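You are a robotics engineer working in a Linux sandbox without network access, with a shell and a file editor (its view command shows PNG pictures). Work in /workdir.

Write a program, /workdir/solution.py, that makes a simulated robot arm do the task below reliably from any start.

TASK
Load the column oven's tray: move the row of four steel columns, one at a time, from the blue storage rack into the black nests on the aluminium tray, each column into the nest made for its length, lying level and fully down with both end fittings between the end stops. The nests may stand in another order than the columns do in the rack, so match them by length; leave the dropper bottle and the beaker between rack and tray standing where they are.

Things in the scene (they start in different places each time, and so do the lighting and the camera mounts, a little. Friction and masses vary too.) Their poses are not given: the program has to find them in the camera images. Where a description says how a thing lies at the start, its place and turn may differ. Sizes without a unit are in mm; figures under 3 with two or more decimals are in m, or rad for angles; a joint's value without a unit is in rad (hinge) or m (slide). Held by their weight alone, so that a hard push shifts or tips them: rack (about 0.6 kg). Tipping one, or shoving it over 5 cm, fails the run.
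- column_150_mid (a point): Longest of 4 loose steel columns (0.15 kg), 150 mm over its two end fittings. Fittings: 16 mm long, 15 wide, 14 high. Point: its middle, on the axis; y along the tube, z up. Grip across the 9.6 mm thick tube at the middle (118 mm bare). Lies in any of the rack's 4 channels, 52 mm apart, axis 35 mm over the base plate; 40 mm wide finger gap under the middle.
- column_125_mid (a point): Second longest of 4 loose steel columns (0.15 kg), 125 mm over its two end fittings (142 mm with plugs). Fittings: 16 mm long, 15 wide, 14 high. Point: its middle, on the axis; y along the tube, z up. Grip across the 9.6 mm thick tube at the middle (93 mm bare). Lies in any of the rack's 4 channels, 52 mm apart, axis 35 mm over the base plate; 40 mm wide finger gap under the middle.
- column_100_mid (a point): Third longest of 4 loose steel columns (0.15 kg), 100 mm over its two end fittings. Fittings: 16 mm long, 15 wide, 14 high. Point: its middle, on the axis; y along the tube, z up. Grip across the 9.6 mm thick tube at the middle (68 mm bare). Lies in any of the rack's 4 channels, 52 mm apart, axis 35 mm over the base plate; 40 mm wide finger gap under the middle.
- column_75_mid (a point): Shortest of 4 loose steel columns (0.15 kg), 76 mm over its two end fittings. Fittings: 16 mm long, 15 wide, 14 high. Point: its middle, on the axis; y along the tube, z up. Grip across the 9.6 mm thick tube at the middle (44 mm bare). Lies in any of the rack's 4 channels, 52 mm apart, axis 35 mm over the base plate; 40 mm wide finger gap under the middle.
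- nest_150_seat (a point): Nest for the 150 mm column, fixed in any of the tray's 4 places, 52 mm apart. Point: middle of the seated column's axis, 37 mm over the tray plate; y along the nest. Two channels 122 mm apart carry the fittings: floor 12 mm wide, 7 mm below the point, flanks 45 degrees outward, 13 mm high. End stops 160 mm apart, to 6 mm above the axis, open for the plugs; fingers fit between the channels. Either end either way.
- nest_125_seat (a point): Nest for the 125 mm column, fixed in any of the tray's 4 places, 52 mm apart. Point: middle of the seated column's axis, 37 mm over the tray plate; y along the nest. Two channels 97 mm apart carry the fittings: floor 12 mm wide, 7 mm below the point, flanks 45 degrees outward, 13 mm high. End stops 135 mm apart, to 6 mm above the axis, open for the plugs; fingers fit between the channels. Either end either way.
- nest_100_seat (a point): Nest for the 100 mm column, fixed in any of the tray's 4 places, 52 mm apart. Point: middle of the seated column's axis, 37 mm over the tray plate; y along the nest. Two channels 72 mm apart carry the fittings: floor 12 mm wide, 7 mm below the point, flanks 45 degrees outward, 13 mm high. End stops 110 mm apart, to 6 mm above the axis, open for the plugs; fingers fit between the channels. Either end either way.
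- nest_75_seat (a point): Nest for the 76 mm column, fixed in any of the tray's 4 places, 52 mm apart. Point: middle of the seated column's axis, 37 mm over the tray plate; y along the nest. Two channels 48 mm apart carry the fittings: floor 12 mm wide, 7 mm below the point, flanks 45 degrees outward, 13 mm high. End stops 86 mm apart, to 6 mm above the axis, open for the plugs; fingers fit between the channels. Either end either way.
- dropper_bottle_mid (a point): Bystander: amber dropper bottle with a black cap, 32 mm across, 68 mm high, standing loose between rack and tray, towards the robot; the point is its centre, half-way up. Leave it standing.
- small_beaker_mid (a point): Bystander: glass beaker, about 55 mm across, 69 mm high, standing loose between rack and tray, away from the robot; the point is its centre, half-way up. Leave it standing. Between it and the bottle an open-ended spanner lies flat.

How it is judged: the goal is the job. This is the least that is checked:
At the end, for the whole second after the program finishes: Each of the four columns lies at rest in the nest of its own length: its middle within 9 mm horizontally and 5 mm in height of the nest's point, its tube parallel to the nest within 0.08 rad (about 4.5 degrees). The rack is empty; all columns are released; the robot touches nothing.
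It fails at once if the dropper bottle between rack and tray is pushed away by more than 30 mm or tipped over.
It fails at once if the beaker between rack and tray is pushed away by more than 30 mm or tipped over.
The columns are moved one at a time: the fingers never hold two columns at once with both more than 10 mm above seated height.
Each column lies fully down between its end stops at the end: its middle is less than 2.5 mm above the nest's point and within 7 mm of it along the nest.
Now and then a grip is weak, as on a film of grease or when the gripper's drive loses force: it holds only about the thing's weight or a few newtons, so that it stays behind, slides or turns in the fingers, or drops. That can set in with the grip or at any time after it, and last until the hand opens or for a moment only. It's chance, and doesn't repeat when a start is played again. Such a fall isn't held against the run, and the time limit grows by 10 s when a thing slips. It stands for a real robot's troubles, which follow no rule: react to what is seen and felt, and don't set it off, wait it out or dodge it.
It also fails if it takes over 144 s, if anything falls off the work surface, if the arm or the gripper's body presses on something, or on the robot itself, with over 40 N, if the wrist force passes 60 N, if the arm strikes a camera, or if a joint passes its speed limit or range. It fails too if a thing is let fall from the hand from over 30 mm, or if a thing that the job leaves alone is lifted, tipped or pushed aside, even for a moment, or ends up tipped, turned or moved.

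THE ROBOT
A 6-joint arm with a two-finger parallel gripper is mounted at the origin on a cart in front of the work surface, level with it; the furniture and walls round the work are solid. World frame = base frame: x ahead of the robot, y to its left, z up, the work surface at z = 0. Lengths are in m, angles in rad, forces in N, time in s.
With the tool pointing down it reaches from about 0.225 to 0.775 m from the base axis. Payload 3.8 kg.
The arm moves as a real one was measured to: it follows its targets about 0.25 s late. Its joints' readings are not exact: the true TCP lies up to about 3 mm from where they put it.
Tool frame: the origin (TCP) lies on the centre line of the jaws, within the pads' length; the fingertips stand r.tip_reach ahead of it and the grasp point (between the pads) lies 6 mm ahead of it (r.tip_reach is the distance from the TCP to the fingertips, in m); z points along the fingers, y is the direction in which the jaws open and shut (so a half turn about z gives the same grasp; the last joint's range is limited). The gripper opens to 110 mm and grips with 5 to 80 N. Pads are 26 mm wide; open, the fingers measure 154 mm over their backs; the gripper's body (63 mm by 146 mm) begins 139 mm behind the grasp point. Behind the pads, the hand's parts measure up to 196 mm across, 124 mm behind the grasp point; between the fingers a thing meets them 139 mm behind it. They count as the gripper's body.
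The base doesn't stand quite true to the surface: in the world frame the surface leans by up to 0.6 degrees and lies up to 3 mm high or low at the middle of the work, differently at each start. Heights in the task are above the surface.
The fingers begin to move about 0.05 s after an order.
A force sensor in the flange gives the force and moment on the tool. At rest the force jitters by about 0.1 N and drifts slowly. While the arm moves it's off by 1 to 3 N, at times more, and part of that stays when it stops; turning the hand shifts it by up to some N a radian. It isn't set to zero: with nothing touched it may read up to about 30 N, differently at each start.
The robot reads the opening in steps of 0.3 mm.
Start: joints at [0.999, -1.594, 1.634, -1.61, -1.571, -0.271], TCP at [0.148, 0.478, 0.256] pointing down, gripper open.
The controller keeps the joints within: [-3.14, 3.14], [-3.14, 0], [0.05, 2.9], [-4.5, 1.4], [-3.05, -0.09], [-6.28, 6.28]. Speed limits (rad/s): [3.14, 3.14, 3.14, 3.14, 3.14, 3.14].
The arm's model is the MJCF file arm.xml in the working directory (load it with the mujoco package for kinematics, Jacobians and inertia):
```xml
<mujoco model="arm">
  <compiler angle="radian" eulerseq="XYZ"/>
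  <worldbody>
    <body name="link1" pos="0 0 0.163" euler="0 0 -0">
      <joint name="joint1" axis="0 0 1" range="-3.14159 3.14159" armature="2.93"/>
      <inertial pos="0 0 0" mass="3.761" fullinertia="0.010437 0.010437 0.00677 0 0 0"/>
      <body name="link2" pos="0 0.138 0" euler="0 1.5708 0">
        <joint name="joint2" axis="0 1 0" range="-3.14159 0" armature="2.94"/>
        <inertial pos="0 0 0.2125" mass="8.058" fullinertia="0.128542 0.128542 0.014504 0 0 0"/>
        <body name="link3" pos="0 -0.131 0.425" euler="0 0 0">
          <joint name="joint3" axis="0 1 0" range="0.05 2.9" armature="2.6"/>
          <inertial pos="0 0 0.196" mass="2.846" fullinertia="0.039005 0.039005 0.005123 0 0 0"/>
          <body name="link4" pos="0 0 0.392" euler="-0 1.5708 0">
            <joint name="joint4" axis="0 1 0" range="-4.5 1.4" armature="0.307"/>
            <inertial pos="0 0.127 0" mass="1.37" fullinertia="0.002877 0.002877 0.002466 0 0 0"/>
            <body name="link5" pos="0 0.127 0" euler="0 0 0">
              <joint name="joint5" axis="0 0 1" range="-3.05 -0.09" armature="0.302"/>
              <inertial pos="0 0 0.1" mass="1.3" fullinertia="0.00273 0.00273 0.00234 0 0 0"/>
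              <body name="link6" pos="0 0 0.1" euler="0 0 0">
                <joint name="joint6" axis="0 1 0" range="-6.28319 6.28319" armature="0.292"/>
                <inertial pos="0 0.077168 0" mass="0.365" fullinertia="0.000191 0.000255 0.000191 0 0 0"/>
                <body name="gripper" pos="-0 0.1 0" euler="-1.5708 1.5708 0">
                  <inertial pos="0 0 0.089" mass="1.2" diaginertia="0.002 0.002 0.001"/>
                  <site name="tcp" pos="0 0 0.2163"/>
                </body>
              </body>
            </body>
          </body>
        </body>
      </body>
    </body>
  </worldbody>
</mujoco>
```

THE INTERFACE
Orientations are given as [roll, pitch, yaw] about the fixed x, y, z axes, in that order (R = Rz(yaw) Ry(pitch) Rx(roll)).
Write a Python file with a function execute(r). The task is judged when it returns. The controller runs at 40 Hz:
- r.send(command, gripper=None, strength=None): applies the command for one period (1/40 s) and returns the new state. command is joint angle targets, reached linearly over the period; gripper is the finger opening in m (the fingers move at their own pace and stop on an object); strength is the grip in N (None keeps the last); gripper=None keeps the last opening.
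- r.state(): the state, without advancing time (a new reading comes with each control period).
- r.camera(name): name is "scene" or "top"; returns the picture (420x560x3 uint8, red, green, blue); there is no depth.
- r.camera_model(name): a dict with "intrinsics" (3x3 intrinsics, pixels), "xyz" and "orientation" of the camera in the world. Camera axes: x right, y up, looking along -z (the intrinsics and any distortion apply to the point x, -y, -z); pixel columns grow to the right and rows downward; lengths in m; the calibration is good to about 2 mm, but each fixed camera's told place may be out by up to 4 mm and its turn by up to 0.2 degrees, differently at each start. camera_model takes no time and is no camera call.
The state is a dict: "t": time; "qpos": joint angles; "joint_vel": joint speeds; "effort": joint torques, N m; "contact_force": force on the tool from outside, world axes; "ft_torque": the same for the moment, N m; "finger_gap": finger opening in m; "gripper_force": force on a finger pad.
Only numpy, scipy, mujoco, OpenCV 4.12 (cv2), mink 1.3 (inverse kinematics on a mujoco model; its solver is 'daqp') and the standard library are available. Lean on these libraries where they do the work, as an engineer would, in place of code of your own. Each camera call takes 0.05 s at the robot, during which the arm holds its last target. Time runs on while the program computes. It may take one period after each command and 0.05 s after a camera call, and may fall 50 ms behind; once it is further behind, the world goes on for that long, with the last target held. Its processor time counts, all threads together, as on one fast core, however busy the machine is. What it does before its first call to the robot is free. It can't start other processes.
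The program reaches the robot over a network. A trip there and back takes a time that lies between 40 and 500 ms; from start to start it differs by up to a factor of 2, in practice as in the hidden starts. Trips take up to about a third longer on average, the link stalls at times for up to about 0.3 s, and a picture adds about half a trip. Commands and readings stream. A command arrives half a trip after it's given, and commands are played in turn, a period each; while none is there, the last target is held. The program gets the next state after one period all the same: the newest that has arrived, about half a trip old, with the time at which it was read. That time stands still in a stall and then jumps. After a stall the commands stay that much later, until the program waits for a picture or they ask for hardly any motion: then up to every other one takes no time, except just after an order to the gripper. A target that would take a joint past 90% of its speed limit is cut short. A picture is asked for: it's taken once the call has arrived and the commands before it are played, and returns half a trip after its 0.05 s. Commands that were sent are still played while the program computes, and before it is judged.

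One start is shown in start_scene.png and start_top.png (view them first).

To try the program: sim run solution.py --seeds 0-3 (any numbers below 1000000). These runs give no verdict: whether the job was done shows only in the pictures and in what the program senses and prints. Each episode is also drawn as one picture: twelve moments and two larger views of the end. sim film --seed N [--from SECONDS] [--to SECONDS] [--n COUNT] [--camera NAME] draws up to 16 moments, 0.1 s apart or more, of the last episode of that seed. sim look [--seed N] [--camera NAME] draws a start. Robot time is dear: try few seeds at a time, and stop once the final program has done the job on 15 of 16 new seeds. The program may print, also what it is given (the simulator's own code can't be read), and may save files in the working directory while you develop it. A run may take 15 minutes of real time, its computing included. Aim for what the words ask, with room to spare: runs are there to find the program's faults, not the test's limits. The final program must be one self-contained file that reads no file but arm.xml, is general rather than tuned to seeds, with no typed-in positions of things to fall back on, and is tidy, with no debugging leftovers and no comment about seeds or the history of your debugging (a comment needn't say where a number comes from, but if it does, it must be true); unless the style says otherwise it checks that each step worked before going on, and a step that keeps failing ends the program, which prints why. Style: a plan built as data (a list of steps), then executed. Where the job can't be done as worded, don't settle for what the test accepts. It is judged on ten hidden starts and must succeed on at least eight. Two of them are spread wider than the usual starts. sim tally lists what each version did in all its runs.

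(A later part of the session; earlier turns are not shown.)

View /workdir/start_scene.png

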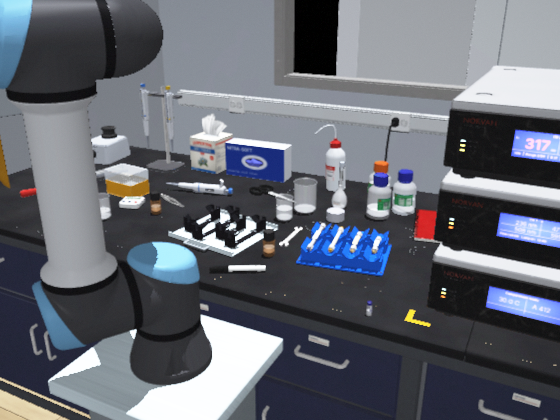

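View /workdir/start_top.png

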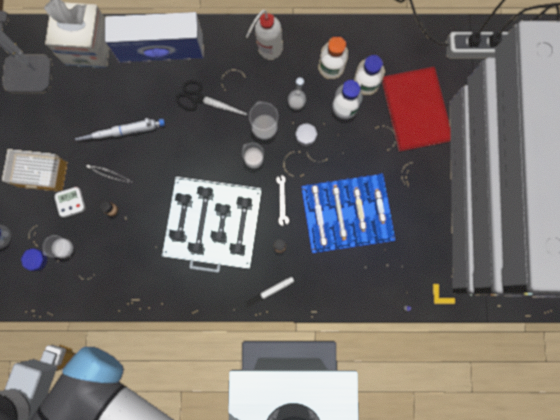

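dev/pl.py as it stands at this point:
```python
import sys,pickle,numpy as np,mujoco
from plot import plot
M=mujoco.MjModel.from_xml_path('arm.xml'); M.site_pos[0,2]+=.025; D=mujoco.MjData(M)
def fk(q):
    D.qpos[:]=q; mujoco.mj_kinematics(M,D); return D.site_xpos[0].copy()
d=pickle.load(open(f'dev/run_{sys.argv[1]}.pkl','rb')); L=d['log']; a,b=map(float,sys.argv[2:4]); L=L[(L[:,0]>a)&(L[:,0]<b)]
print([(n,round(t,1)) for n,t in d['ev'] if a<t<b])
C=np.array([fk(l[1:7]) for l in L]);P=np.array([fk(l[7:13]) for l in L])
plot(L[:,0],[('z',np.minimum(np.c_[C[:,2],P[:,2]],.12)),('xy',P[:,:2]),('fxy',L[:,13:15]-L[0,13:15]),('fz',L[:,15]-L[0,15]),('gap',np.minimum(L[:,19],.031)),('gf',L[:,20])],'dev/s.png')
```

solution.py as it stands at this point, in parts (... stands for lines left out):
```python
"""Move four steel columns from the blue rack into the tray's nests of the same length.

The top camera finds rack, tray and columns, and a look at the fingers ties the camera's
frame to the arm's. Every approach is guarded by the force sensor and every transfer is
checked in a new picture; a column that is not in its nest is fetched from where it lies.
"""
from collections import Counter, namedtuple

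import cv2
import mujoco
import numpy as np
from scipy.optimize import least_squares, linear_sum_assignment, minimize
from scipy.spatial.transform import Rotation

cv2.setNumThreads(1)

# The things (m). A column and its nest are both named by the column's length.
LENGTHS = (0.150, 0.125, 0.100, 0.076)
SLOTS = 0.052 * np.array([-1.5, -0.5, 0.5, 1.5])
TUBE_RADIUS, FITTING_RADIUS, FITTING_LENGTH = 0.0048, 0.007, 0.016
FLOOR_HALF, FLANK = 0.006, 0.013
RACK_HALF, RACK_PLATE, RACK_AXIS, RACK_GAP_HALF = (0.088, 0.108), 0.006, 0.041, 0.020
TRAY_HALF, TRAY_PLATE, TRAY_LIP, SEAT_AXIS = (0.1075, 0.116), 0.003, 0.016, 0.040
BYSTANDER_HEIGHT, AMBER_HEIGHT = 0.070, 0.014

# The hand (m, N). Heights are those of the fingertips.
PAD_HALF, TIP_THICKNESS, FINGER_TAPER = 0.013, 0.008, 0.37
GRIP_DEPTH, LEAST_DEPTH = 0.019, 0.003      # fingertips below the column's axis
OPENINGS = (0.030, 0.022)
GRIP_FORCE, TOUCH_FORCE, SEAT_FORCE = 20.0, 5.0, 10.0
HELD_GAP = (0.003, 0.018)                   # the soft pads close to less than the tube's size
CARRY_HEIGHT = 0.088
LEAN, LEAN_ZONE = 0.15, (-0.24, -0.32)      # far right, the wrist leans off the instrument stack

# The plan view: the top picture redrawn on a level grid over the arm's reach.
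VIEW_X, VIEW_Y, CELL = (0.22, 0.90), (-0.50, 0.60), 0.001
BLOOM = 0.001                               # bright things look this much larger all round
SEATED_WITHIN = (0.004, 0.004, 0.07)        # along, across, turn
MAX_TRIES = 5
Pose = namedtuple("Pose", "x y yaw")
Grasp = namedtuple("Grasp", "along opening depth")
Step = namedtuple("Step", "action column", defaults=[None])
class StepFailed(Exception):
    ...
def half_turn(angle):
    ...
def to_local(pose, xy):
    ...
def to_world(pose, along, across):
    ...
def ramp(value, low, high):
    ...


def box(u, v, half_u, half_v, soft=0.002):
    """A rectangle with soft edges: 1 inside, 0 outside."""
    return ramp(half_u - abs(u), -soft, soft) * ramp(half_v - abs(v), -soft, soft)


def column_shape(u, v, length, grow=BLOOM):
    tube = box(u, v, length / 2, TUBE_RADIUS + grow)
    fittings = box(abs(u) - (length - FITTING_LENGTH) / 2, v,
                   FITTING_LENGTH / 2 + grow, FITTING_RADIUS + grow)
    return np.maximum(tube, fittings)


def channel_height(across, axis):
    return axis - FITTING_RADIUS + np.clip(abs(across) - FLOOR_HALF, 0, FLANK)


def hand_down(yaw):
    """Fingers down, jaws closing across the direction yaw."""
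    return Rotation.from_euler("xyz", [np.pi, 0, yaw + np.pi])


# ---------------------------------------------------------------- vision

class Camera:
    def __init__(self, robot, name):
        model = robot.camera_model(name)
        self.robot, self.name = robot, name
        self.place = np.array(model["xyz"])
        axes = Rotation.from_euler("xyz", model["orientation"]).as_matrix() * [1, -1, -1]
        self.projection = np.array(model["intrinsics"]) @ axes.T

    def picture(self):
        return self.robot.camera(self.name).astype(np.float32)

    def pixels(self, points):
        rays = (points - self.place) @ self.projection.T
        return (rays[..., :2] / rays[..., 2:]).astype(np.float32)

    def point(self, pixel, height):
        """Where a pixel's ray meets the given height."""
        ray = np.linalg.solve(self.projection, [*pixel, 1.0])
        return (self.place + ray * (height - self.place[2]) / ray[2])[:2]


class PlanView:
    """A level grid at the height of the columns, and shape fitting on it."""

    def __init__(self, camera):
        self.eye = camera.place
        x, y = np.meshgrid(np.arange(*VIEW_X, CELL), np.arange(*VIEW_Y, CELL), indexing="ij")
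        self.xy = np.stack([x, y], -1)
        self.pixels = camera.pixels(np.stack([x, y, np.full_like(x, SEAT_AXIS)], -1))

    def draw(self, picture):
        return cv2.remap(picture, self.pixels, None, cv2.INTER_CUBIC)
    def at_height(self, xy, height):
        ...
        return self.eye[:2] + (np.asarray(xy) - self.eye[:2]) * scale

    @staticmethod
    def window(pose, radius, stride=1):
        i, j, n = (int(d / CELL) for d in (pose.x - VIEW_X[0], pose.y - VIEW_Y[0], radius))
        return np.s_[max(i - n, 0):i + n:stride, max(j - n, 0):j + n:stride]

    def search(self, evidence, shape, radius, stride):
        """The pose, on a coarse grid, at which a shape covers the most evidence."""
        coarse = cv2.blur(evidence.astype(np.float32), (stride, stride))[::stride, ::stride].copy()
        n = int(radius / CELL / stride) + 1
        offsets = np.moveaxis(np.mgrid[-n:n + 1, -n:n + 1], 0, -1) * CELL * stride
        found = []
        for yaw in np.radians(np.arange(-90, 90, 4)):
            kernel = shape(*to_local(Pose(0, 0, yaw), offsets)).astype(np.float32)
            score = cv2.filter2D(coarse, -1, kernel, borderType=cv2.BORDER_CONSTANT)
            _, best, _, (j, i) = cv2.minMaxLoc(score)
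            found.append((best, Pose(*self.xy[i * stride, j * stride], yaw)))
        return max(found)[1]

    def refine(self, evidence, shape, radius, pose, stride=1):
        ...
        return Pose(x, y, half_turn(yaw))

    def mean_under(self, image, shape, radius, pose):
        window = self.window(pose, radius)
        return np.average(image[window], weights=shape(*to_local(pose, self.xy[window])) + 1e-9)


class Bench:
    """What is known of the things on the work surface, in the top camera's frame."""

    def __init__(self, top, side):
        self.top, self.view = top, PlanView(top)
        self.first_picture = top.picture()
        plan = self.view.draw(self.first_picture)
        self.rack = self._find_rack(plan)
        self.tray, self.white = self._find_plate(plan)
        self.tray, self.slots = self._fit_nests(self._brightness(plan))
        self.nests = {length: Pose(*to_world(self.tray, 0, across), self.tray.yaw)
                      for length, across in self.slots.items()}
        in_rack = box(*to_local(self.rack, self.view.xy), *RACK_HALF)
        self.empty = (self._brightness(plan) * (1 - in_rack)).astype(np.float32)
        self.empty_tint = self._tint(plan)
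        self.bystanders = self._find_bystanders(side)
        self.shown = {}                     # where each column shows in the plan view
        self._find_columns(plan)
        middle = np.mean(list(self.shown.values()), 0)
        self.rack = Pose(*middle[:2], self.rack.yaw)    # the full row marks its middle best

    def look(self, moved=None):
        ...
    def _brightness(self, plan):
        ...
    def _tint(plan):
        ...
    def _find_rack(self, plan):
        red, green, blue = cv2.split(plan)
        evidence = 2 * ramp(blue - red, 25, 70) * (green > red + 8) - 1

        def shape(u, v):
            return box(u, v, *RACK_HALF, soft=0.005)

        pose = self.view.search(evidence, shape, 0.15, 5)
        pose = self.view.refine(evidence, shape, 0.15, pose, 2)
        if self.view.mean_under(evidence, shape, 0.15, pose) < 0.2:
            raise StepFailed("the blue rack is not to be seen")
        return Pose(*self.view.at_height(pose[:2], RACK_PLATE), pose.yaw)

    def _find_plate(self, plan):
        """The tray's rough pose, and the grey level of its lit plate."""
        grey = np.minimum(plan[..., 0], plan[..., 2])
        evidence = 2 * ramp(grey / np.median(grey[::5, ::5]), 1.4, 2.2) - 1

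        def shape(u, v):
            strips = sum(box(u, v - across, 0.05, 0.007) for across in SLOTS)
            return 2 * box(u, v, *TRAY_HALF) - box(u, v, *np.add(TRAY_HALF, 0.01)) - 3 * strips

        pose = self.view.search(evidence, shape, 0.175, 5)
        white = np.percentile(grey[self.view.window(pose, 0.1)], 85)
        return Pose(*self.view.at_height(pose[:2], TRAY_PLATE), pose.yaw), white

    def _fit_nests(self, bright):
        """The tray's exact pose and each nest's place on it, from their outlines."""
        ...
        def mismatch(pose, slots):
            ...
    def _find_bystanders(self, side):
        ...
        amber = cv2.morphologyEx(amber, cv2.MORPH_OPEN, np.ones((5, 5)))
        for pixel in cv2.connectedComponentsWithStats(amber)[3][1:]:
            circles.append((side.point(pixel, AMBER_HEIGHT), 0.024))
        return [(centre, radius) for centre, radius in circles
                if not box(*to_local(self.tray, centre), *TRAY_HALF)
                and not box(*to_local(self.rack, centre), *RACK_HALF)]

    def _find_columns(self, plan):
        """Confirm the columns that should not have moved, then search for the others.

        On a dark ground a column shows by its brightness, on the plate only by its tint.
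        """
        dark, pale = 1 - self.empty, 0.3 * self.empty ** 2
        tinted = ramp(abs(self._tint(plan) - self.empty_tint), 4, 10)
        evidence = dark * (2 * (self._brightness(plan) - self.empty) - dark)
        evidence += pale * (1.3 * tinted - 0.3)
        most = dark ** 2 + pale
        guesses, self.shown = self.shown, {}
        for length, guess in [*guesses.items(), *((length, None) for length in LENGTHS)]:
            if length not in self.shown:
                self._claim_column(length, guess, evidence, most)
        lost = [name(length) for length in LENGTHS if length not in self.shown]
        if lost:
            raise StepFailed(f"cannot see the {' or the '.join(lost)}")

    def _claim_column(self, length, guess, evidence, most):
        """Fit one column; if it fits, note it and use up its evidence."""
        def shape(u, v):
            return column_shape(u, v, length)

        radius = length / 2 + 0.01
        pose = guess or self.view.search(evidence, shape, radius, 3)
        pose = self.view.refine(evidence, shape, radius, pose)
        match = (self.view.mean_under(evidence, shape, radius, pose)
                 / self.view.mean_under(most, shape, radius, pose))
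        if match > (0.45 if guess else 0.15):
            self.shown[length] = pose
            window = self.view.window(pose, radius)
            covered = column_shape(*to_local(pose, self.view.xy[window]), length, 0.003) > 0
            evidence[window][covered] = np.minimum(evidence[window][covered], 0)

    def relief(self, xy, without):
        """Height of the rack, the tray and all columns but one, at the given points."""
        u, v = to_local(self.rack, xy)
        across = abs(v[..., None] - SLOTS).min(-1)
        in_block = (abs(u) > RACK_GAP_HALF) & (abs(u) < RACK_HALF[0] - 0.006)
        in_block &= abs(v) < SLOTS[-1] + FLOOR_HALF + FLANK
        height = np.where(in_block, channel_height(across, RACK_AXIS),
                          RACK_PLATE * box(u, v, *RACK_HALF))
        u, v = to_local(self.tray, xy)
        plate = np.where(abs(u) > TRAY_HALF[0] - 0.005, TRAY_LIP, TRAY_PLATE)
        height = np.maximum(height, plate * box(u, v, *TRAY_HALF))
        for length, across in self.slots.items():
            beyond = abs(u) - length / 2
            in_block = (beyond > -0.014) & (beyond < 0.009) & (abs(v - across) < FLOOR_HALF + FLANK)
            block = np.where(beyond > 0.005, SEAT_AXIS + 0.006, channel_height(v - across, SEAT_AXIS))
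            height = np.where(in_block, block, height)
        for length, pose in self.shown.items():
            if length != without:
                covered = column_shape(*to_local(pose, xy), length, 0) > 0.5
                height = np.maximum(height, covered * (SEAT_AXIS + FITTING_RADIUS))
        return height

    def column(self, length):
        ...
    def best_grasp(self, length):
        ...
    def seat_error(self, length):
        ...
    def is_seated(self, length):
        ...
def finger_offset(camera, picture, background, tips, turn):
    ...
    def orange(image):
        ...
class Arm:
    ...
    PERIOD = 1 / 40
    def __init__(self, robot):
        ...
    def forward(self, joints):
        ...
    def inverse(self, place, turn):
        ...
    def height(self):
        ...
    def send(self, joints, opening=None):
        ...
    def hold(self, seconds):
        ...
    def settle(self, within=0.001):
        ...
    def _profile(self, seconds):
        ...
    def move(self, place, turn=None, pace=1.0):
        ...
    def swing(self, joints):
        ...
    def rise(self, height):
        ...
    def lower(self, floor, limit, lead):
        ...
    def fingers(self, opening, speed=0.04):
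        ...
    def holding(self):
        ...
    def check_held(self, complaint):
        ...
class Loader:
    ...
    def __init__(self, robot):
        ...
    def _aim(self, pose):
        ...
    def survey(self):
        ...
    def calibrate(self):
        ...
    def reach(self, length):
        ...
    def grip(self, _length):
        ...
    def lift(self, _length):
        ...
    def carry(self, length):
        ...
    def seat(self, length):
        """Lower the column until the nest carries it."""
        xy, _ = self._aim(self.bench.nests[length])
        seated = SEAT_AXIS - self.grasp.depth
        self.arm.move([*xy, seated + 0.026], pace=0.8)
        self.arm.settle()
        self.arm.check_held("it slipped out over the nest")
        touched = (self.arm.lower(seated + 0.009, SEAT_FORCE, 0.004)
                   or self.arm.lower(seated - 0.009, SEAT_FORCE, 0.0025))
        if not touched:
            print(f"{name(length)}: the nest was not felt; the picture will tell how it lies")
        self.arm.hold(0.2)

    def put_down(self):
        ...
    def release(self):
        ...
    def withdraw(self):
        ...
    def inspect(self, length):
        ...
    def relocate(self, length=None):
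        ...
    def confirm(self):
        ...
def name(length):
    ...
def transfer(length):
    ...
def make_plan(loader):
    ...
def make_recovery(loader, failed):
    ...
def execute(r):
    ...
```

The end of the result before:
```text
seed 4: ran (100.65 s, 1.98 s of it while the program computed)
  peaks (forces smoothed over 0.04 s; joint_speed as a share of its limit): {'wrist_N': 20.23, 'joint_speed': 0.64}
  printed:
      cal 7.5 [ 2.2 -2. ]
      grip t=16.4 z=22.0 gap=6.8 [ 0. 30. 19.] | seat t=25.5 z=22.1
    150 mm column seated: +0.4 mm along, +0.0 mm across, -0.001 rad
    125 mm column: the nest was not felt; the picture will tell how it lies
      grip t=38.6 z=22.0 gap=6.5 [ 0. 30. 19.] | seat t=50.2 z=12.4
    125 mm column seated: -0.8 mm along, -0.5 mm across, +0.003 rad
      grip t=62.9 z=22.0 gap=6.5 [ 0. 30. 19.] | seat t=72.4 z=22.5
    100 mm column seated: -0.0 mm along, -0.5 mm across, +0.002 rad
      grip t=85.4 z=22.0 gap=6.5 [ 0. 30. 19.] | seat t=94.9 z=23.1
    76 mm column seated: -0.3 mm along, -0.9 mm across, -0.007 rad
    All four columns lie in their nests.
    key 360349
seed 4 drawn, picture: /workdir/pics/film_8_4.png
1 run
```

```bash
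cd /workdir; python3 dev/pl.py 360349 15 55; sim tally
```

View /workdir/dev/s.png

View /workdir/pics/film_8_4.png

```text
[('reach', 15.5), ('grip', 16.4), ('lift', 17.6), ('carry', 19.2), ('seat', 25.5), ('withdraw', 29.2), ('inspect', 29.2), ('reach', 37.6), ('grip', 38.6), ('lift', 39.8), ('carry', 41.4), ('seat', 50.2), ('withdraw', 54.0), ('inspect', 54.0)]
version 1, cap.py: 4 runs, on seeds 0-3; peak wrist force 0 N, highest fall 0 mm, largest shift of a thing to be left alone 0 mm
version 2, exp1.py: 1 runs, on seeds 0; peak wrist force 29 N, highest fall 0 mm, largest shift of a thing to be left alone 2 mm
version 3, logged.py: 2 runs, on seeds 3-4; peak wrist force 6 N, highest fall 50 mm, largest shift of a thing to be left alone 0 mm
version 4, logged.py: 1 runs, on seeds 4; peak wrist force 20 N, highest fall 0 mm, largest shift of a thing to be left alone 0 mm
The program as it stands hasn't run.
```

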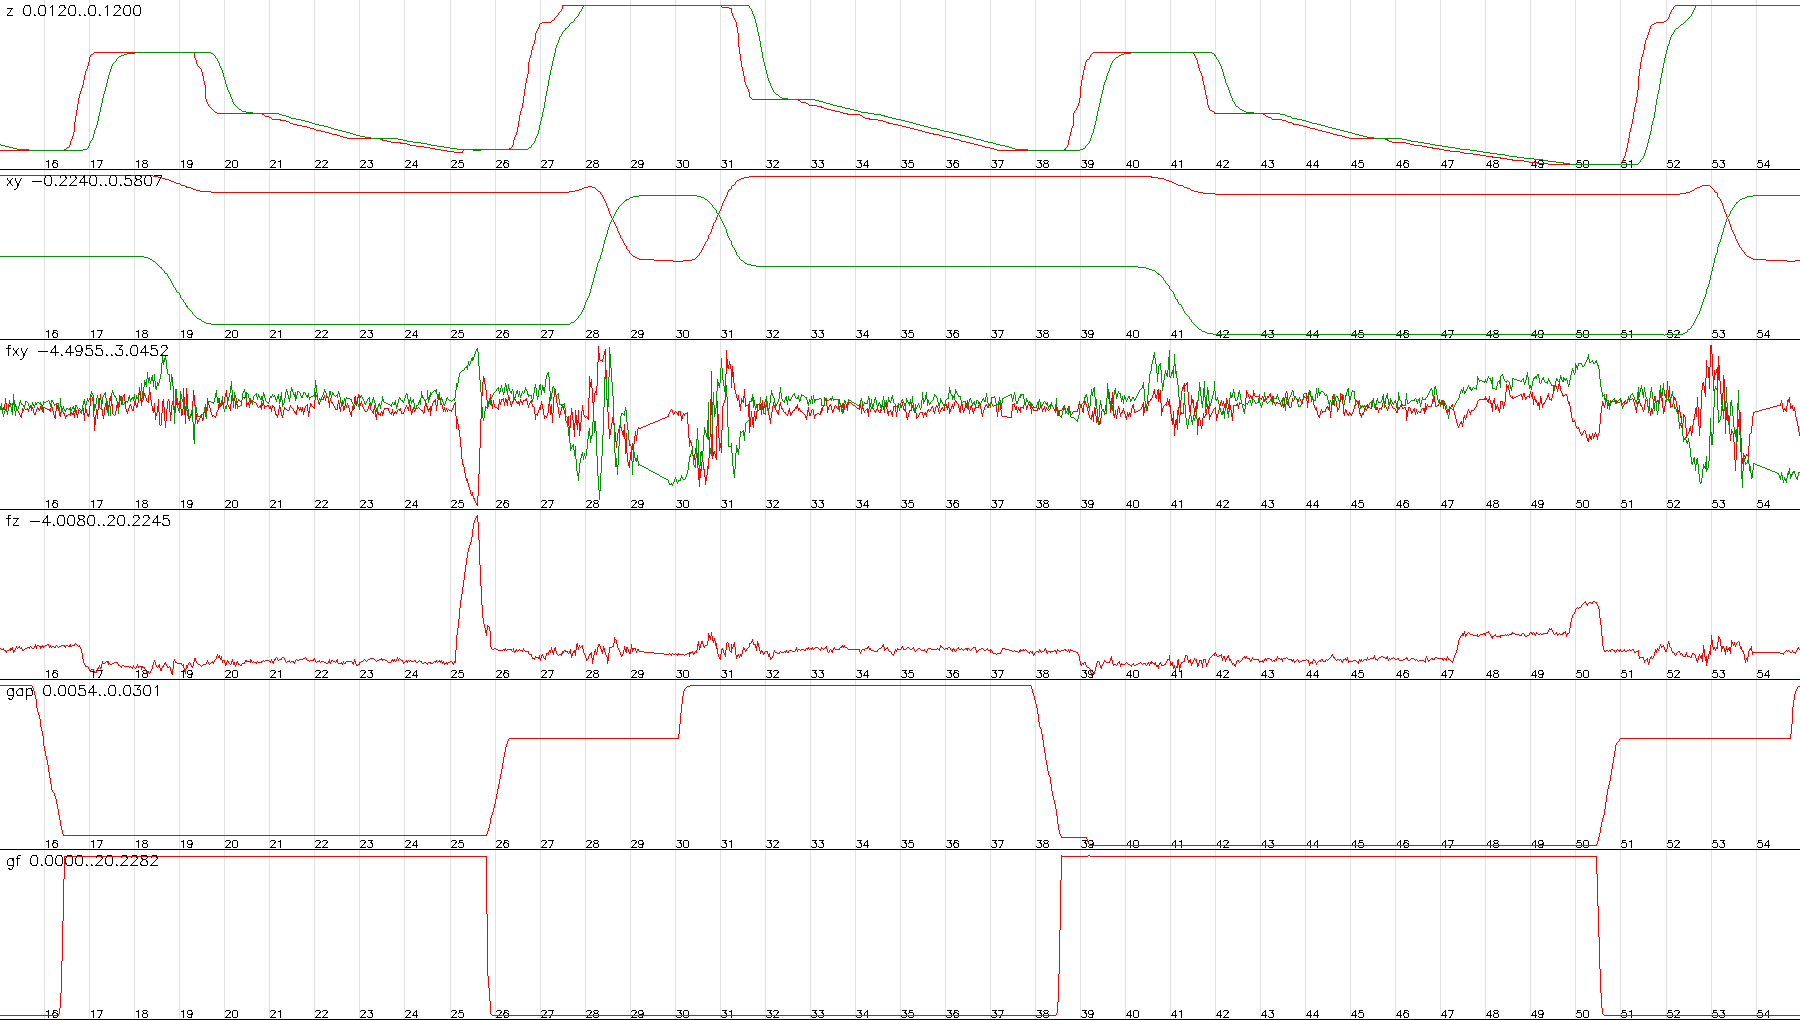

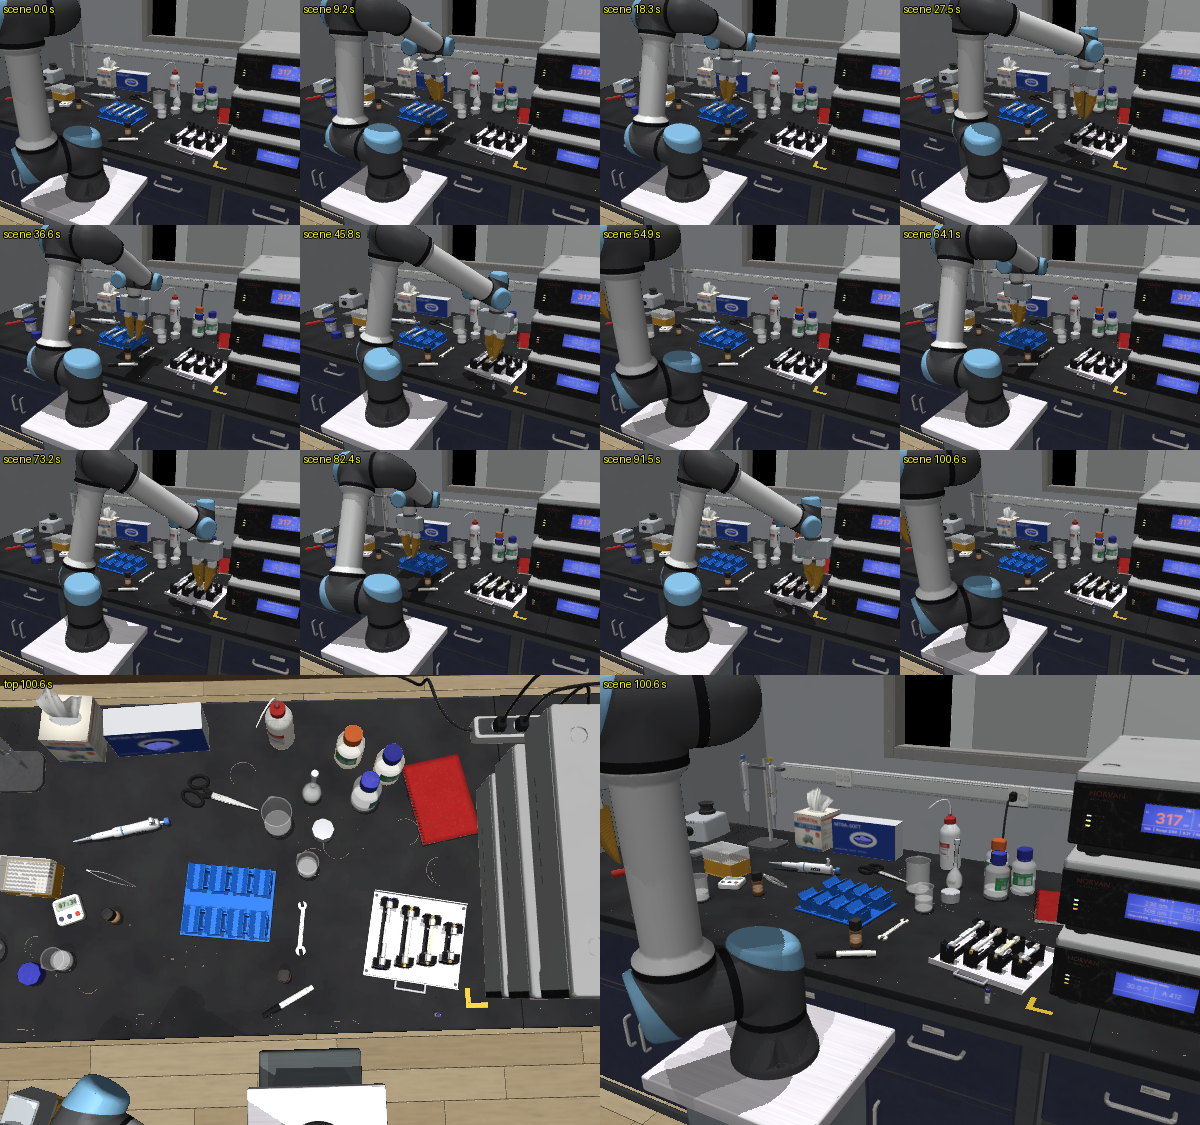

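```bash
cd /workdir; python3 - <<'E'
s=open('solution.py').read()
def rep(a,b):
    global s
    assert s.count(a)==1,a
    s=s.replace(a,b)
rep("GRIP_FORCE, TOUCH_FORCE, SEAT_FORCE = 20.0, 5.0, 10.0","GRIP_FORCE, TOUCH_FORCE, LEVEL_FORCE, SEAT_FORCE = 20.0, 4.0, 10.0, 3.0")
rep("seated + 0.009, SEAT_FORCE, 0.004","seated + 0.007, LEVEL_FORCE, 0.004")
rep("SEAT_FORCE, 0.0025","SEAT_FORCE, 0.003")
rep('''"""Lower the column until the nest carries it."""''','''"""Lower the column, firmly enough to level it if it has turned, then feel for the nest."""''')
open('solution.py','w').write(s)
E
cat solution.py dev/wrap.py > logged.py; sim run logged.py --seeds 20-25
```

```text
seed 20: ran (95.92 s, 1.84 s of it while the program computed)
  peaks (forces smoothed over 0.04 s; joint_speed as a share of its limit): {'wrist_N': 18.7, 'joint_speed': 0.55}
  printed:
      cal 7.4 [-1.1  2.8]
      grip t=16.5 z=22.0 gap=6.8 [ 0. 30. 19.] | seat t=25.2 z=20.8
    150 mm column seated: +0.5 mm along, -0.8 mm across, +0.008 rad
      grip t=38.2 z=22.0 gap=6.8 [ 0. 30. 19.] | seat t=47.5 z=18.6
    125 mm column seated: -0.5 mm along, -0.3 mm across, -0.000 rad
      grip t=59.8 z=22.0 gap=6.8 [ 0. 30. 19.] | seat t=68.6 z=20.2
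    100 mm column seated: +0.4 mm along, -0.6 mm across, +0.004 rad
      grip t=81.5 z=22.0 gap=6.8 [ 0. 30. 19.] | seat t=90.8 z=19.5
    76 mm column seated: -0.9 mm along, +0.1 mm across, -0.000 rad
    All four columns lie in their nests.
    key 347834
seed 21: ran (88.17 s, 1.89 s of it while the program computed)
  peaks (forces smoothed over 0.04 s; joint_speed as a share of its limit): {'wrist_N': 20.42, 'joint_speed': 0.56}
  printed:
      cal 6.9 [-5.8 -5.5]
      grip t=15.2 z=22.0 gap=6.8 [ 0. 30. 19.] | seat t=23.2 z=23.6
    150 mm column seated: +2.2 mm along, -1.6 mm across, -0.001 rad
      grip t=35.1 z=22.0 gap=6.8 [ 0. 30. 19.] | seat t=42.8 z=22.1
    125 mm column seated: -0.4 mm along, -1.1 mm across, +0.001 rad
      grip t=55.0 z=22.0 gap=6.5 [ 0. 30. 19.] | seat t=63.2 z=23.5
    100 mm column seated: +1.5 mm along, -1.8 mm across, +0.002 rad
      grip t=74.9 z=22.0 gap=6.0 [ 0. 30. 19.] | seat t=82.8 z=22.6
    76 mm column seated: +0.4 mm along, -0.3 mm across, +0.003 rad
    All four columns lie in their nests.
    key 361233
seed 22: ran (109.67 s, 2.17 s of it while the program computed)
  peaks (forces smoothed over 0.04 s; joint_speed as a share of its limit): {'wrist_N': 23.86, 'joint_speed': 0.62}
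  printed:
      cal 7.5 [-1.6  1.1]
      grip t=16.3 z=22.0 gap=6.8 [ 0. 30. 19.] | seat t=25.8 z=19.8
    150 mm column seated: +0.2 mm along, +1.4 mm across, +0.003 rad
      grip t=38.0 z=22.0 gap=6.8 [ 0. 30. 19.] | seat t=47.0 z=20.5
    125 mm column seated: +0.2 mm along, +1.4 mm across, +0.001 rad
    lift 100 mm column failed at 61 s: it stayed behind (finger gap 0.6 mm)
      grip t=73.8 z=22.0 gap=6.5 [ 0. 30. 19.] | seat t=83.1 z=20.0
    100 mm column seated: +0.5 mm along, +1.8 mm across, -0.001 rad
      grip t=95.5 z=22.0 gap=6.5 [ 0. 30. 19.] | seat t=104.4 z=20.3
    76 mm column seated: +0.8 mm along, +0.9 mm across, +0.004 rad
    All four columns lie in their nests.
    key 359104
seed 23: ran (93.36 s, 2.14 s of it while the program computed)
  peaks (forces smoothed over 0.04 s; joint_speed as a share of its limit): {'wrist_N': 18.43, 'joint_speed': 0.63}
  printed:
      cal 7.4 [-3.4  0.9]
      grip t=16.2 z=22.0 gap=6.8 [ 0. 30. 19.] | seat t=24.6 z=24.7
    150 mm column seated: +1.2 mm along, -0.1 mm across, -0.002 rad
      grip t=36.8 z=22.0 gap=6.8 [ 0. 30. 19.] | seat t=45.6 z=24.1
    125 mm column seated: -0.2 mm along, -0.0 mm across, -0.001 rad
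      grip t=58.1 z=22.0 gap=6.5 [ 0. 30. 19.] | seat t=66.5 z=24.8
    100 mm column seated: -0.1 mm along, -1.1 mm across, -0.002 rad
      grip t=79.2 z=22.0 gap=6.5 [ 0. 30. 19.] | seat t=87.5 z=26.0
    76 mm column seated: -0.2 mm along, -0.8 mm across, -0.007 rad
    All four columns lie in their nests.
    key 328401
seed 24: ran (50.73 s, 3.42 s of it while the program computed)
  peaks (forces smoothed over 0.04 s; joint_speed as a share of its limit): {'wrist_N': 16.26, 'joint_speed': 0.55}
  printed:
      cal 6.9 [ 1.7 -6.9]
      grip t=15.1 z=22.0 gap=6.8 [ 0. 30. 19.] | seat t=23.0 z=25.9
    150 mm column seated: -2.2 mm along, +2.5 mm across, +0.004 rad
      grip t=34.5 z=22.0 gap=6.8 [ 0. 30. 19.] | seat t=42.4 z=24.5
    inspect 125 mm column failed at 46 s: cannot see the 125 mm column
    relocate 125 mm column failed at 46 s: cannot see the 125 mm column
    relocate 125 mm column failed at 47 s: cannot see the 125 mm column
    relocate 125 mm column failed at 47 s: cannot see the 125 mm column
    relocate 125 mm column failed at 48 s: cannot see the 125 mm column
    relocate 125 mm column failed at 49 s: cannot see the 125 mm column
    Stopping: 'relocate 125 mm column' failed 5 times.
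    key 340585
seed 25: ran (99.66 s, 2.58 s of it while the program computed)
  peaks (forces smoothed over 0.04 s; joint_speed as a share of its limit): {'wrist_N': 20.52, 'joint_speed': 0.63}
  printed:
      cal 7.0 [ 1.4 -0. ]
      grip t=15.0 z=22.0 gap=6.8 [ 0. 30. 19.] | seat t=22.7 z=22.6
    150 mm column seated: +1.8 mm along, +0.2 mm across, +0.002 rad
      grip t=33.9 z=22.0 gap=6.8 [ 0. 30. 19.] | seat t=42.1 z=22.7
    125 mm column seated: +0.9 mm along, -0.7 mm across, +0.006 rad
      grip t=53.7 z=22.0 gap=6.8 [ 0. 30. 19.] | seat t=61.9 z=23.1
    100 mm column seated: +0.6 mm along, -0.9 mm across, +0.011 rad
    lift 76 mm column failed at 75 s: it stayed behind (finger gap 0.6 mm)
      grip t=86.2 z=22.0 gap=6.5 [ 0. 30. 19.] | seat t=94.3 z=21.6
    76 mm column seated: -0.8 mm along, +0.3 mm across, +0.009 rad
    All four columns lie in their nests.
    key 342743
seed 20 drawn, picture: /workdir/pics/film_14_20.png
seed 21 drawn, picture: /workdir/pics/film_14_21.png
seed 22 drawn, picture: /workdir/pics/film_14_22.png
seed 23 drawn, picture: /workdir/pics/film_14_23.png
seed 24 drawn, picture: /workdir/pics/film_14_24.png
seed 25 drawn, picture: /workdir/pics/film_14_25.png
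6 run
```

```bash
cd /workdir; cat > dev/rep.py <<'E'
import sys,pickle,cv2,numpy as np
sys.path.insert(0,'.')
import solution as S
class R:
    def __init__(s,d): s.d=d; s.t=[p for n,t,p in d['pics'] if n=='top']; s.i=0
    def camera_model(s,n): return s.d[n+'_m']
    def camera(s,n): return s.t[s.i] if n=='top' else [p for m,t,p in s.d['pics'] if m==n][0]
if __name__=='__main__':
  X=[]
  for k in sys.argv[1:]:
    r=R(pickle.load(open(f'dev/run_{k}.pkl','rb'))); b=S.Bench(S.Camera(r,'top'),S.Camera(r,'scene'))
    plan=b.view.draw(r.t[-1].astype('f4')); w=b.view.window(b.tray,.14)
    g=lambda a:np.dstack([a[w]*255]*3)
    X.append(cv2.resize(np.clip(np.vstack([plan[w][...,::-1],g(b.empty),g(.5+.5*(b._brightness(plan)-b.empty)),g(.5+(b._tint(plan)-b.empty_tint)/40)]),0,255).astype('u1'),None,fx=1.5,fy=1.5))
  cv2.imwrite('dev/t.png',np.hstack(X))
E
python3 dev/rep.py 340585 342743 347834 361233
```

View /workdir/dev/t.png

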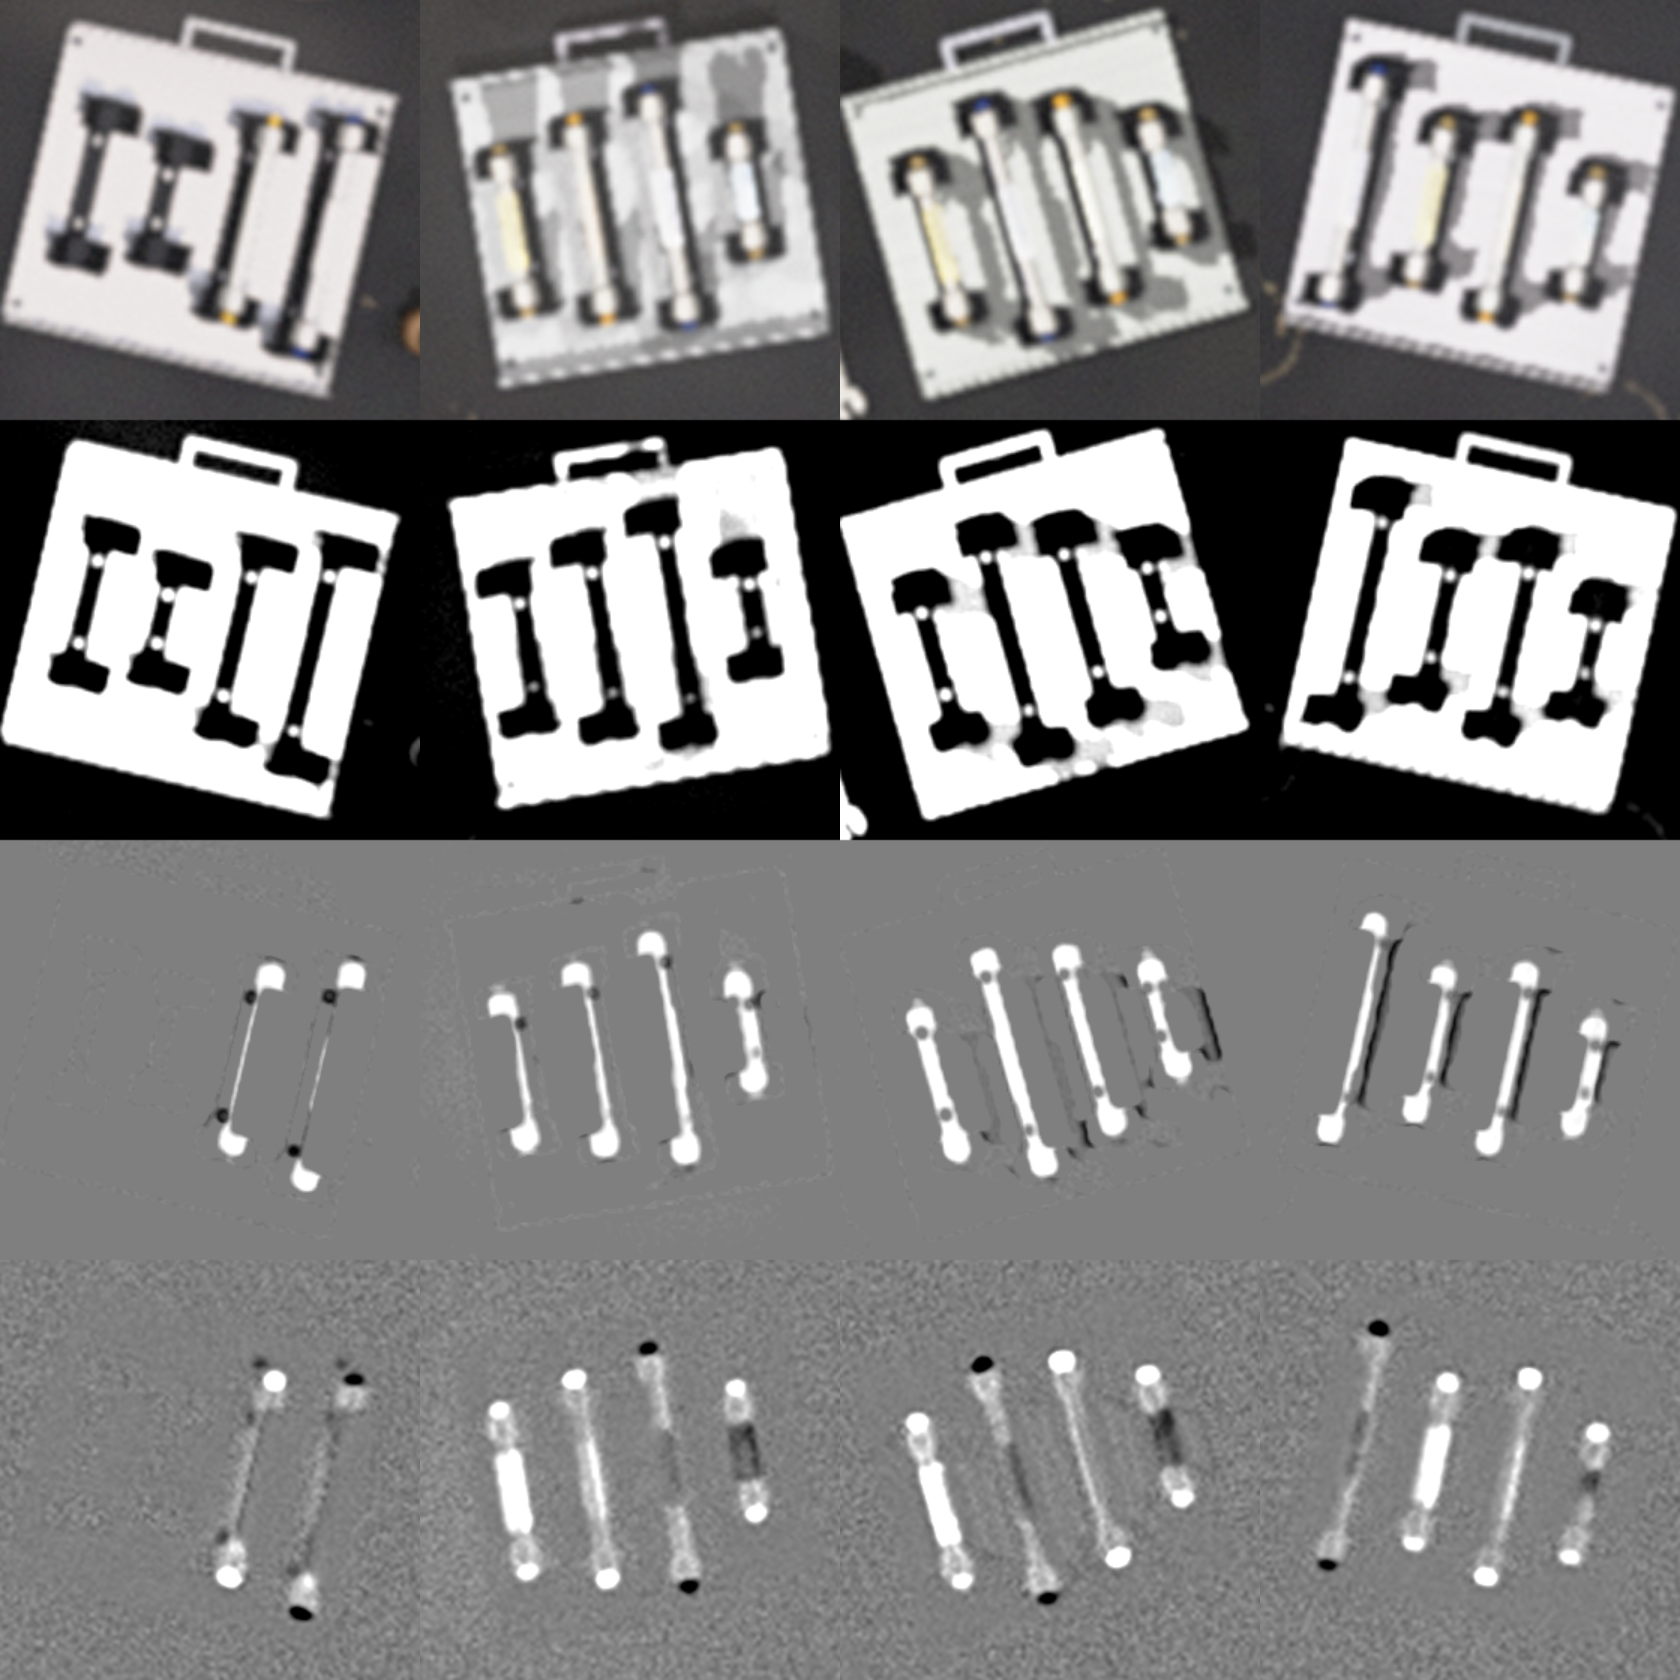

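```bash
cd /workdir; python3 - <<'E'
s=open('solution.py').read()
def rep(a,b):
    global s
    assert s.count(a)==1,a
    s=s.replace(a,b)
def between(a,b,new):
    global s
    i=s.index(a); j=s.index(b,i); s=s[:i]+new+s[j:]
between("def column_shape","def channel_height",'''def column_shape(u, v, length, grow=0.0):
    tube = box(u, v, length / 2, TUBE_RADIUS + grow)
    fittings = box(abs(u) - (length - FITTING_LENGTH) / 2, v,
                   FITTING_LENGTH / 2 + BLOOM + grow, FITTING_RADIUS + BLOOM + grow)
    return np.maximum(tube, fittings)


def plugs_shape(u, v, length, grow=0.0):
    half = PLUG_SIZE / 2
    return box(abs(u) - length / 2 - half, v, half + grow, half + grow)


''')
rep("FITTING_LENGTH = 0.0048, 0.007, 0.016\n","FITTING_LENGTH, PLUG_SIZE = 0.0048, 0.007, 0.016, 0.007\n")
rep("SLOTS = ",'PLUG_COLOUR = dict(zip(LENGTHS, ("blue", "orange", "orange", "orange")))\nSLOTS = ')
rep("from collections import Counter, namedtuple\n","from collections import Counter, namedtuple\nfrom functools import partial\n")
rep('''    """A level grid at the height of the columns, and shape fitting on it."""''','''    """A level grid at the height of the columns, and shape fitting on it.

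    A thing is sought by its cues: pairs of an evidence map (positive where it speaks for
    the thing, negative where against) and a shape, a function of (along, across).
    """''')
between("    def search(","class Bench",'''    def search(self, cues, radius, stride):
        """The pose, on a coarse grid, at which the shapes cover the most evidence."""
        coarse = [(cv2.blur(evidence.astype(np.float32), (stride, stride))[::stride, ::stride], shape)
                  for evidence, shape in cues]
        n = int(radius / CELL / stride) + 1
        offsets = np.moveaxis(np.mgrid[-n:n + 1, -n:n + 1], 0, -1) * CELL * stride
        found = []
        for yaw in np.radians(np.arange(-90, 90, 3)):
            u, v = to_local(Pose(0, 0, yaw), offsets)
            score = sum(cv2.filter2D(evidence, -1, shape(u, v), borderType=cv2.BORDER_CONSTANT)
                        for evidence, shape in coarse)
            _, best, _, (j, i) = cv2.minMaxLoc(score)
            found.append((best, Pose(*self.xy[i * stride, j * stride], yaw)))
        return max(found)[1]

    def refine(self, cues, radius, pose, stride=1):
        """The best pose near a guess, and the evidence that it covers (in cells)."""
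        window = self.window(pose, radius + 0.01, stride)
        xy, parts = self.xy[window], []
        for evidence, shape in cues:
            near = cv2.dilate(shape(*to_local(pose, xy)), np.ones((25, 25))) > 0
            parts.append((xy[near], evidence[window][near], shape))
        unit = 0.002 * np.array([1, 1, 1 / radius])

        def cost(change):
            trial = Pose(*(pose + change * unit))
            return -sum(np.sum(shape(*to_local(trial, at)) * values) for at, values, shape in parts)

        fit = minimize(cost, np.zeros(3), method="Nelder-Mead",
                       options={"initial_simplex": np.eye(4, 3), "xatol": 0.03, "fatol": 0.1})
        x, y, yaw = pose + fit.x * unit
        return Pose(x, y, half_turn(yaw)), -fit.fun * stride ** 2

    def covered(self, cues, radius, pose):
        window = self.window(pose, radius)
        u, v = to_local(pose, self.xy[window])
        return sum(np.sum(evidence[window] * shape(u, v)) for evidence, shape in cues)


''')
between("        evidence = 2 * ramp(blue - red","            raise StepFailed(\"the blue",'''        evidence = 2 * ramp(blue - red, 25, 70) * (green > red + 8) - 1
        cues = [(evidence, lambda u, v: box(u, v, *RACK_HALF, soft=0.005))]
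        pose, score = self.view.refine(cues, 0.15, self.view.search(cues, 0.15, 5), 2)
        if score * CELL ** 2 < 0.2 * np.prod(np.multiply(RACK_HALF, 2)):
''')
rep("self.view.search(evidence, shape, 0.175, 5)","self.view.search([(evidence, shape)], 0.175, 5)")
rep("""        in_rack = box(*to_local(self.rack, self.view.xy), *RACK_HALF)
        self.empty = (self._brightness(plan) * (1 - in_rack)).astype(np.float32)
""","""        self.off_rack = box(*to_local(self.rack, self.view.xy), *np.add(RACK_HALF, 0.004)) == 0
        self.empty = self._brightness(plan) * self.off_rack
""")
between("    def _find_columns","    def relief",'''    def _find_columns(self, plan):
        """Confirm the columns that should not have moved, then search for the others.

        On a dark ground the steel shows by its brightness; on the plate it only has a faint
        tint, and the coloured plugs at its ends tell more.
        """
        tint = self._tint(plan) - self.empty_tint
        dark = 1 - self.empty
        steel = dark * (2 * (self._brightness(plan) - self.empty) - dark)
        steel += self.empty ** 2 * (0.3 * ramp(abs(tint), 4, 10) - 0.03)
        red, green, blue = cv2.split(plan)
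        orange = ramp(red - green, 8, 24) * ramp(red - blue, 20, 50)
        plugs = {"orange": 3 * orange * np.where(self.off_rack, ramp(tint, 10, 30), 1),
                 "blue": 3 * ramp(-tint, 10, 40) * ramp(red / self.white, 0.8, 0.6) * self.off_rack}
        guesses, self.shown = self.shown, {}
        for length, guess in [*guesses.items(), *((length, None) for length in LENGTHS)]:
            if length not in self.shown:
                self._claim_column(length, guess, steel, plugs[PLUG_COLOUR[length]])
        lost = [name(length) for length in LENGTHS if length not in self.shown]
        if lost:
            raise StepFailed(f"cannot see the {' or the '.join(lost)}")

    def _claim_column(self, length, guess, steel, plugs):
        """Fit one column; if it fits, note it and use up its evidence."""
        body, ends = partial(column_shape, length=length), partial(plugs_shape, length=length)
        cues, radius = [(steel, body), (plugs, ends)], length / 2 + 0.014
        pose, score = self.view.refine(cues, radius, guess or self.view.search(cues, radius, 3))
        expected = self.view.covered([((1 - self.empty) ** 2 + 0.2, body)], radius, pose)
        if score > (0.5 if guess else 0.25) * expected:
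            self.shown[length] = pose
            window = self.view.window(pose, radius)
            for evidence, shape in cues:
                used = shape(*to_local(pose, self.view.xy[window]), grow=0.002) > 0
                evidence[window][used] = np.minimum(evidence[window][used], 0)

''')
rep("column_shape(*to_local(pose, xy), length, 0)","column_shape(*to_local(pose, xy), length)")
open('solution.py','w').write(s)
E
cat > dev/rep2.py <<'E'
import sys,glob,pickle,time,numpy as np
from rep import R,S
sc=[]
_r=S.PlanView.refine;_c=S.PlanView.covered
def r_(s,*a):
    o=_r(s,*a); s.last=o[1]; return o
def c_(s,*a):
    o=_c(s,*a); sc.append(round(float(s.last/o),2)); return o
S.PlanView.refine=r_;S.PlanView.covered=c_
for f in [f'dev/run_{k}.pkl' for k in sys.argv[1:]] or sorted(glob.glob('dev/run_*.pkl')):
    r=R(pickle.load(open(f,'rb'))); sc.clear(); b=S.Bench(S.Camera(r,'top'),S.Camera(r,'scene')); print(f,sc)
    r.i=len(r.t)-1; sc.clear(); b.look(); print('  all',sc)
    for L in S.LENGTHS:
        sc.clear(); t=time.time(); b.look(L); print('  ',L,sc,(b.seat_error(L)*1e3).round(1),round(time.time()-t,2))
E
python3 dev/rep2.py
```

```text
dev/run_328401.pkl [0.77, 0.87, 0.84, 0.79]
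  all [-0.83, -0.83, -0.83, -0.83, 0.76, 0.92, 1.01, 0.98]
   0.15 [0.92, 1.01, 0.98, 0.76] [ 0.1  0.3 -0.8] 1.12
   0.125 [1.01, 0.98, 0.76, 0.92] [-0.1  0.4 -1.4] 1.0
   0.1 [0.98, 0.76, 0.92, 1.01] [-0.3 -0.9 -1.9] 1.07
   0.076 [0.76, 0.92, 1.01, 0.98] [-0.7 -0.9 -3.4] 1.04
dev/run_336773.pkl [0.79, 0.9, 0.79, 0.84]
  all [0.79, 0.9, 0.79, 0.83]
   0.15 [0.9, 0.79, 0.83, 0.79] [ 263.  -406.1  644.1] 1.04
   0.125 [0.79, 0.83, 0.79, 0.9] [ 200.3 -428.   631.7] 0.94
   0.1 [0.83, 0.79, 0.9, 0.79] [ 169.9 -437.7  627.9] 1.04
   0.076 [0.79, 0.9, 0.79, 0.83] [ 230.8 -418.2  632.9] 0.89
dev/run_340585.pkl [0.79, 0.9, 0.81, 0.82]
  all [-0.83, -0.83, 0.81, 0.83, 0.66, 0.84]
   0.15 [0.81, 0.83, 0.84, 0.66] [-1.9  2.1  4.3] 1.1
   0.125 [0.81, 0.83, 0.66, 0.84] [-1.5  1.3 -0.3] 1.0
   0.1 [0.83, 0.66, 0.84, 0.81] [ 195.4 -347.4  387.7] 1.08
   0.076 [0.66, 0.84, 0.81, 0.83] [ 254.6 -543.4  386.3] 1.05
dev/run_342743.pkl [0.79, 0.92, 0.81, 0.81]
  all [-0.83, -0.83, -0.83, -0.83, 0.76, 0.99, 0.97, 0.88]
   0.15 [0.99, 0.97, 0.88, 0.76] [1.6 0.6 2. ] 1.07
   0.125 [0.97, 0.88, 0.76, 0.99] [ 0.7 -0.4  4.5] 1.01
   0.1 [0.88, 0.76, 0.99, 0.97] [ 0.2 -0.9  9.2] 1.08
   0.076 [0.76, 0.99, 0.97, 0.88] [-1.1  0.3  1.7] 1.05
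dev/run_347834.pkl [0.78, 0.89, 0.78, 0.78]
  all [-0.83, -0.83, -0.83, -0.83, 0.84, 0.9, 0.9, 0.94]
   0.15 [0.9, 0.9, 0.94, 0.84] [ 0.  -0.8  6.4] 0.96
   0.125 [0.9, 0.94, 0.84, 0.9] [-0.4 -0.6  2.3] 0.87
   0.1 [0.94, 0.84, 0.9, 0.9] [-0.4 -0.5  1.3] 0.94
   0.076 [0.84, 0.9, 0.9, 0.94] [-1.6  0.1 -3.8] 0.94
dev/run_359104.pkl [0.79, 0.92, 0.85, 0.83]
  all [-0.83, 0.0, 0.0, 0.0, 0.69, 0.84, 0.95, 0.87]
   0.15 [0.84, 0.95, 0.87, 0.69] [-0.3  1.1  2.4] 1.13
   0.125 [0.95, 0.87, 0.69, 0.84] [0.  1.1 0.8] 0.96
   0.1 [0.87, 0.69, 0.84, 0.95] [-0.2  1.9 -0.7] 1.09
   0.076 [0.69, 0.84, 0.95, 0.87] [-0.   1.2 -5.2] 1.03
dev/run_360349.pkl [0.79, 0.9, 0.84, 0.84]
  all [-0.83, -0.83, -0.83, -0.83, 0.76, 0.83, 0.9, 0.85]
   0.15 [0.83, 0.9, 0.85, 0.76] [-0.2  0.4  1.4] 1.17
   0.125 [0.9, 0.85, 0.76, 0.83] [-0.8 -0.   1. ] 1.09
   0.1 [0.85, 0.76, 0.83, 0.9] [-0.5 -0.2  3. ] 1.09
   0.076 [0.76, 0.83, 0.9, 0.85] [-0.7 -1.  -5.5] 0.98
dev/run_361233.pkl [0.77, 0.89, 0.79, 0.77]
  all [-0.83, -0.83, -0.83, -0.83, 0.59, 0.75, 0.69, 0.54]
   0.15 [0.75, 0.7, 0.54, 0.59] [ 11.1 103.8   9. ] 0.96
   0.125 [0.7, 0.54, 0.59, 0.75] [ 12.1 -52.9  16. ] 0.88
   0.1 [0.54, 0.59, 0.75, 0.69] [ 10.9 104.2  21.8] 0.95
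   0.076 [0.59, 0.75, 0.7, 0.54] [  40.  -157.6  -29.4] 1.05
```

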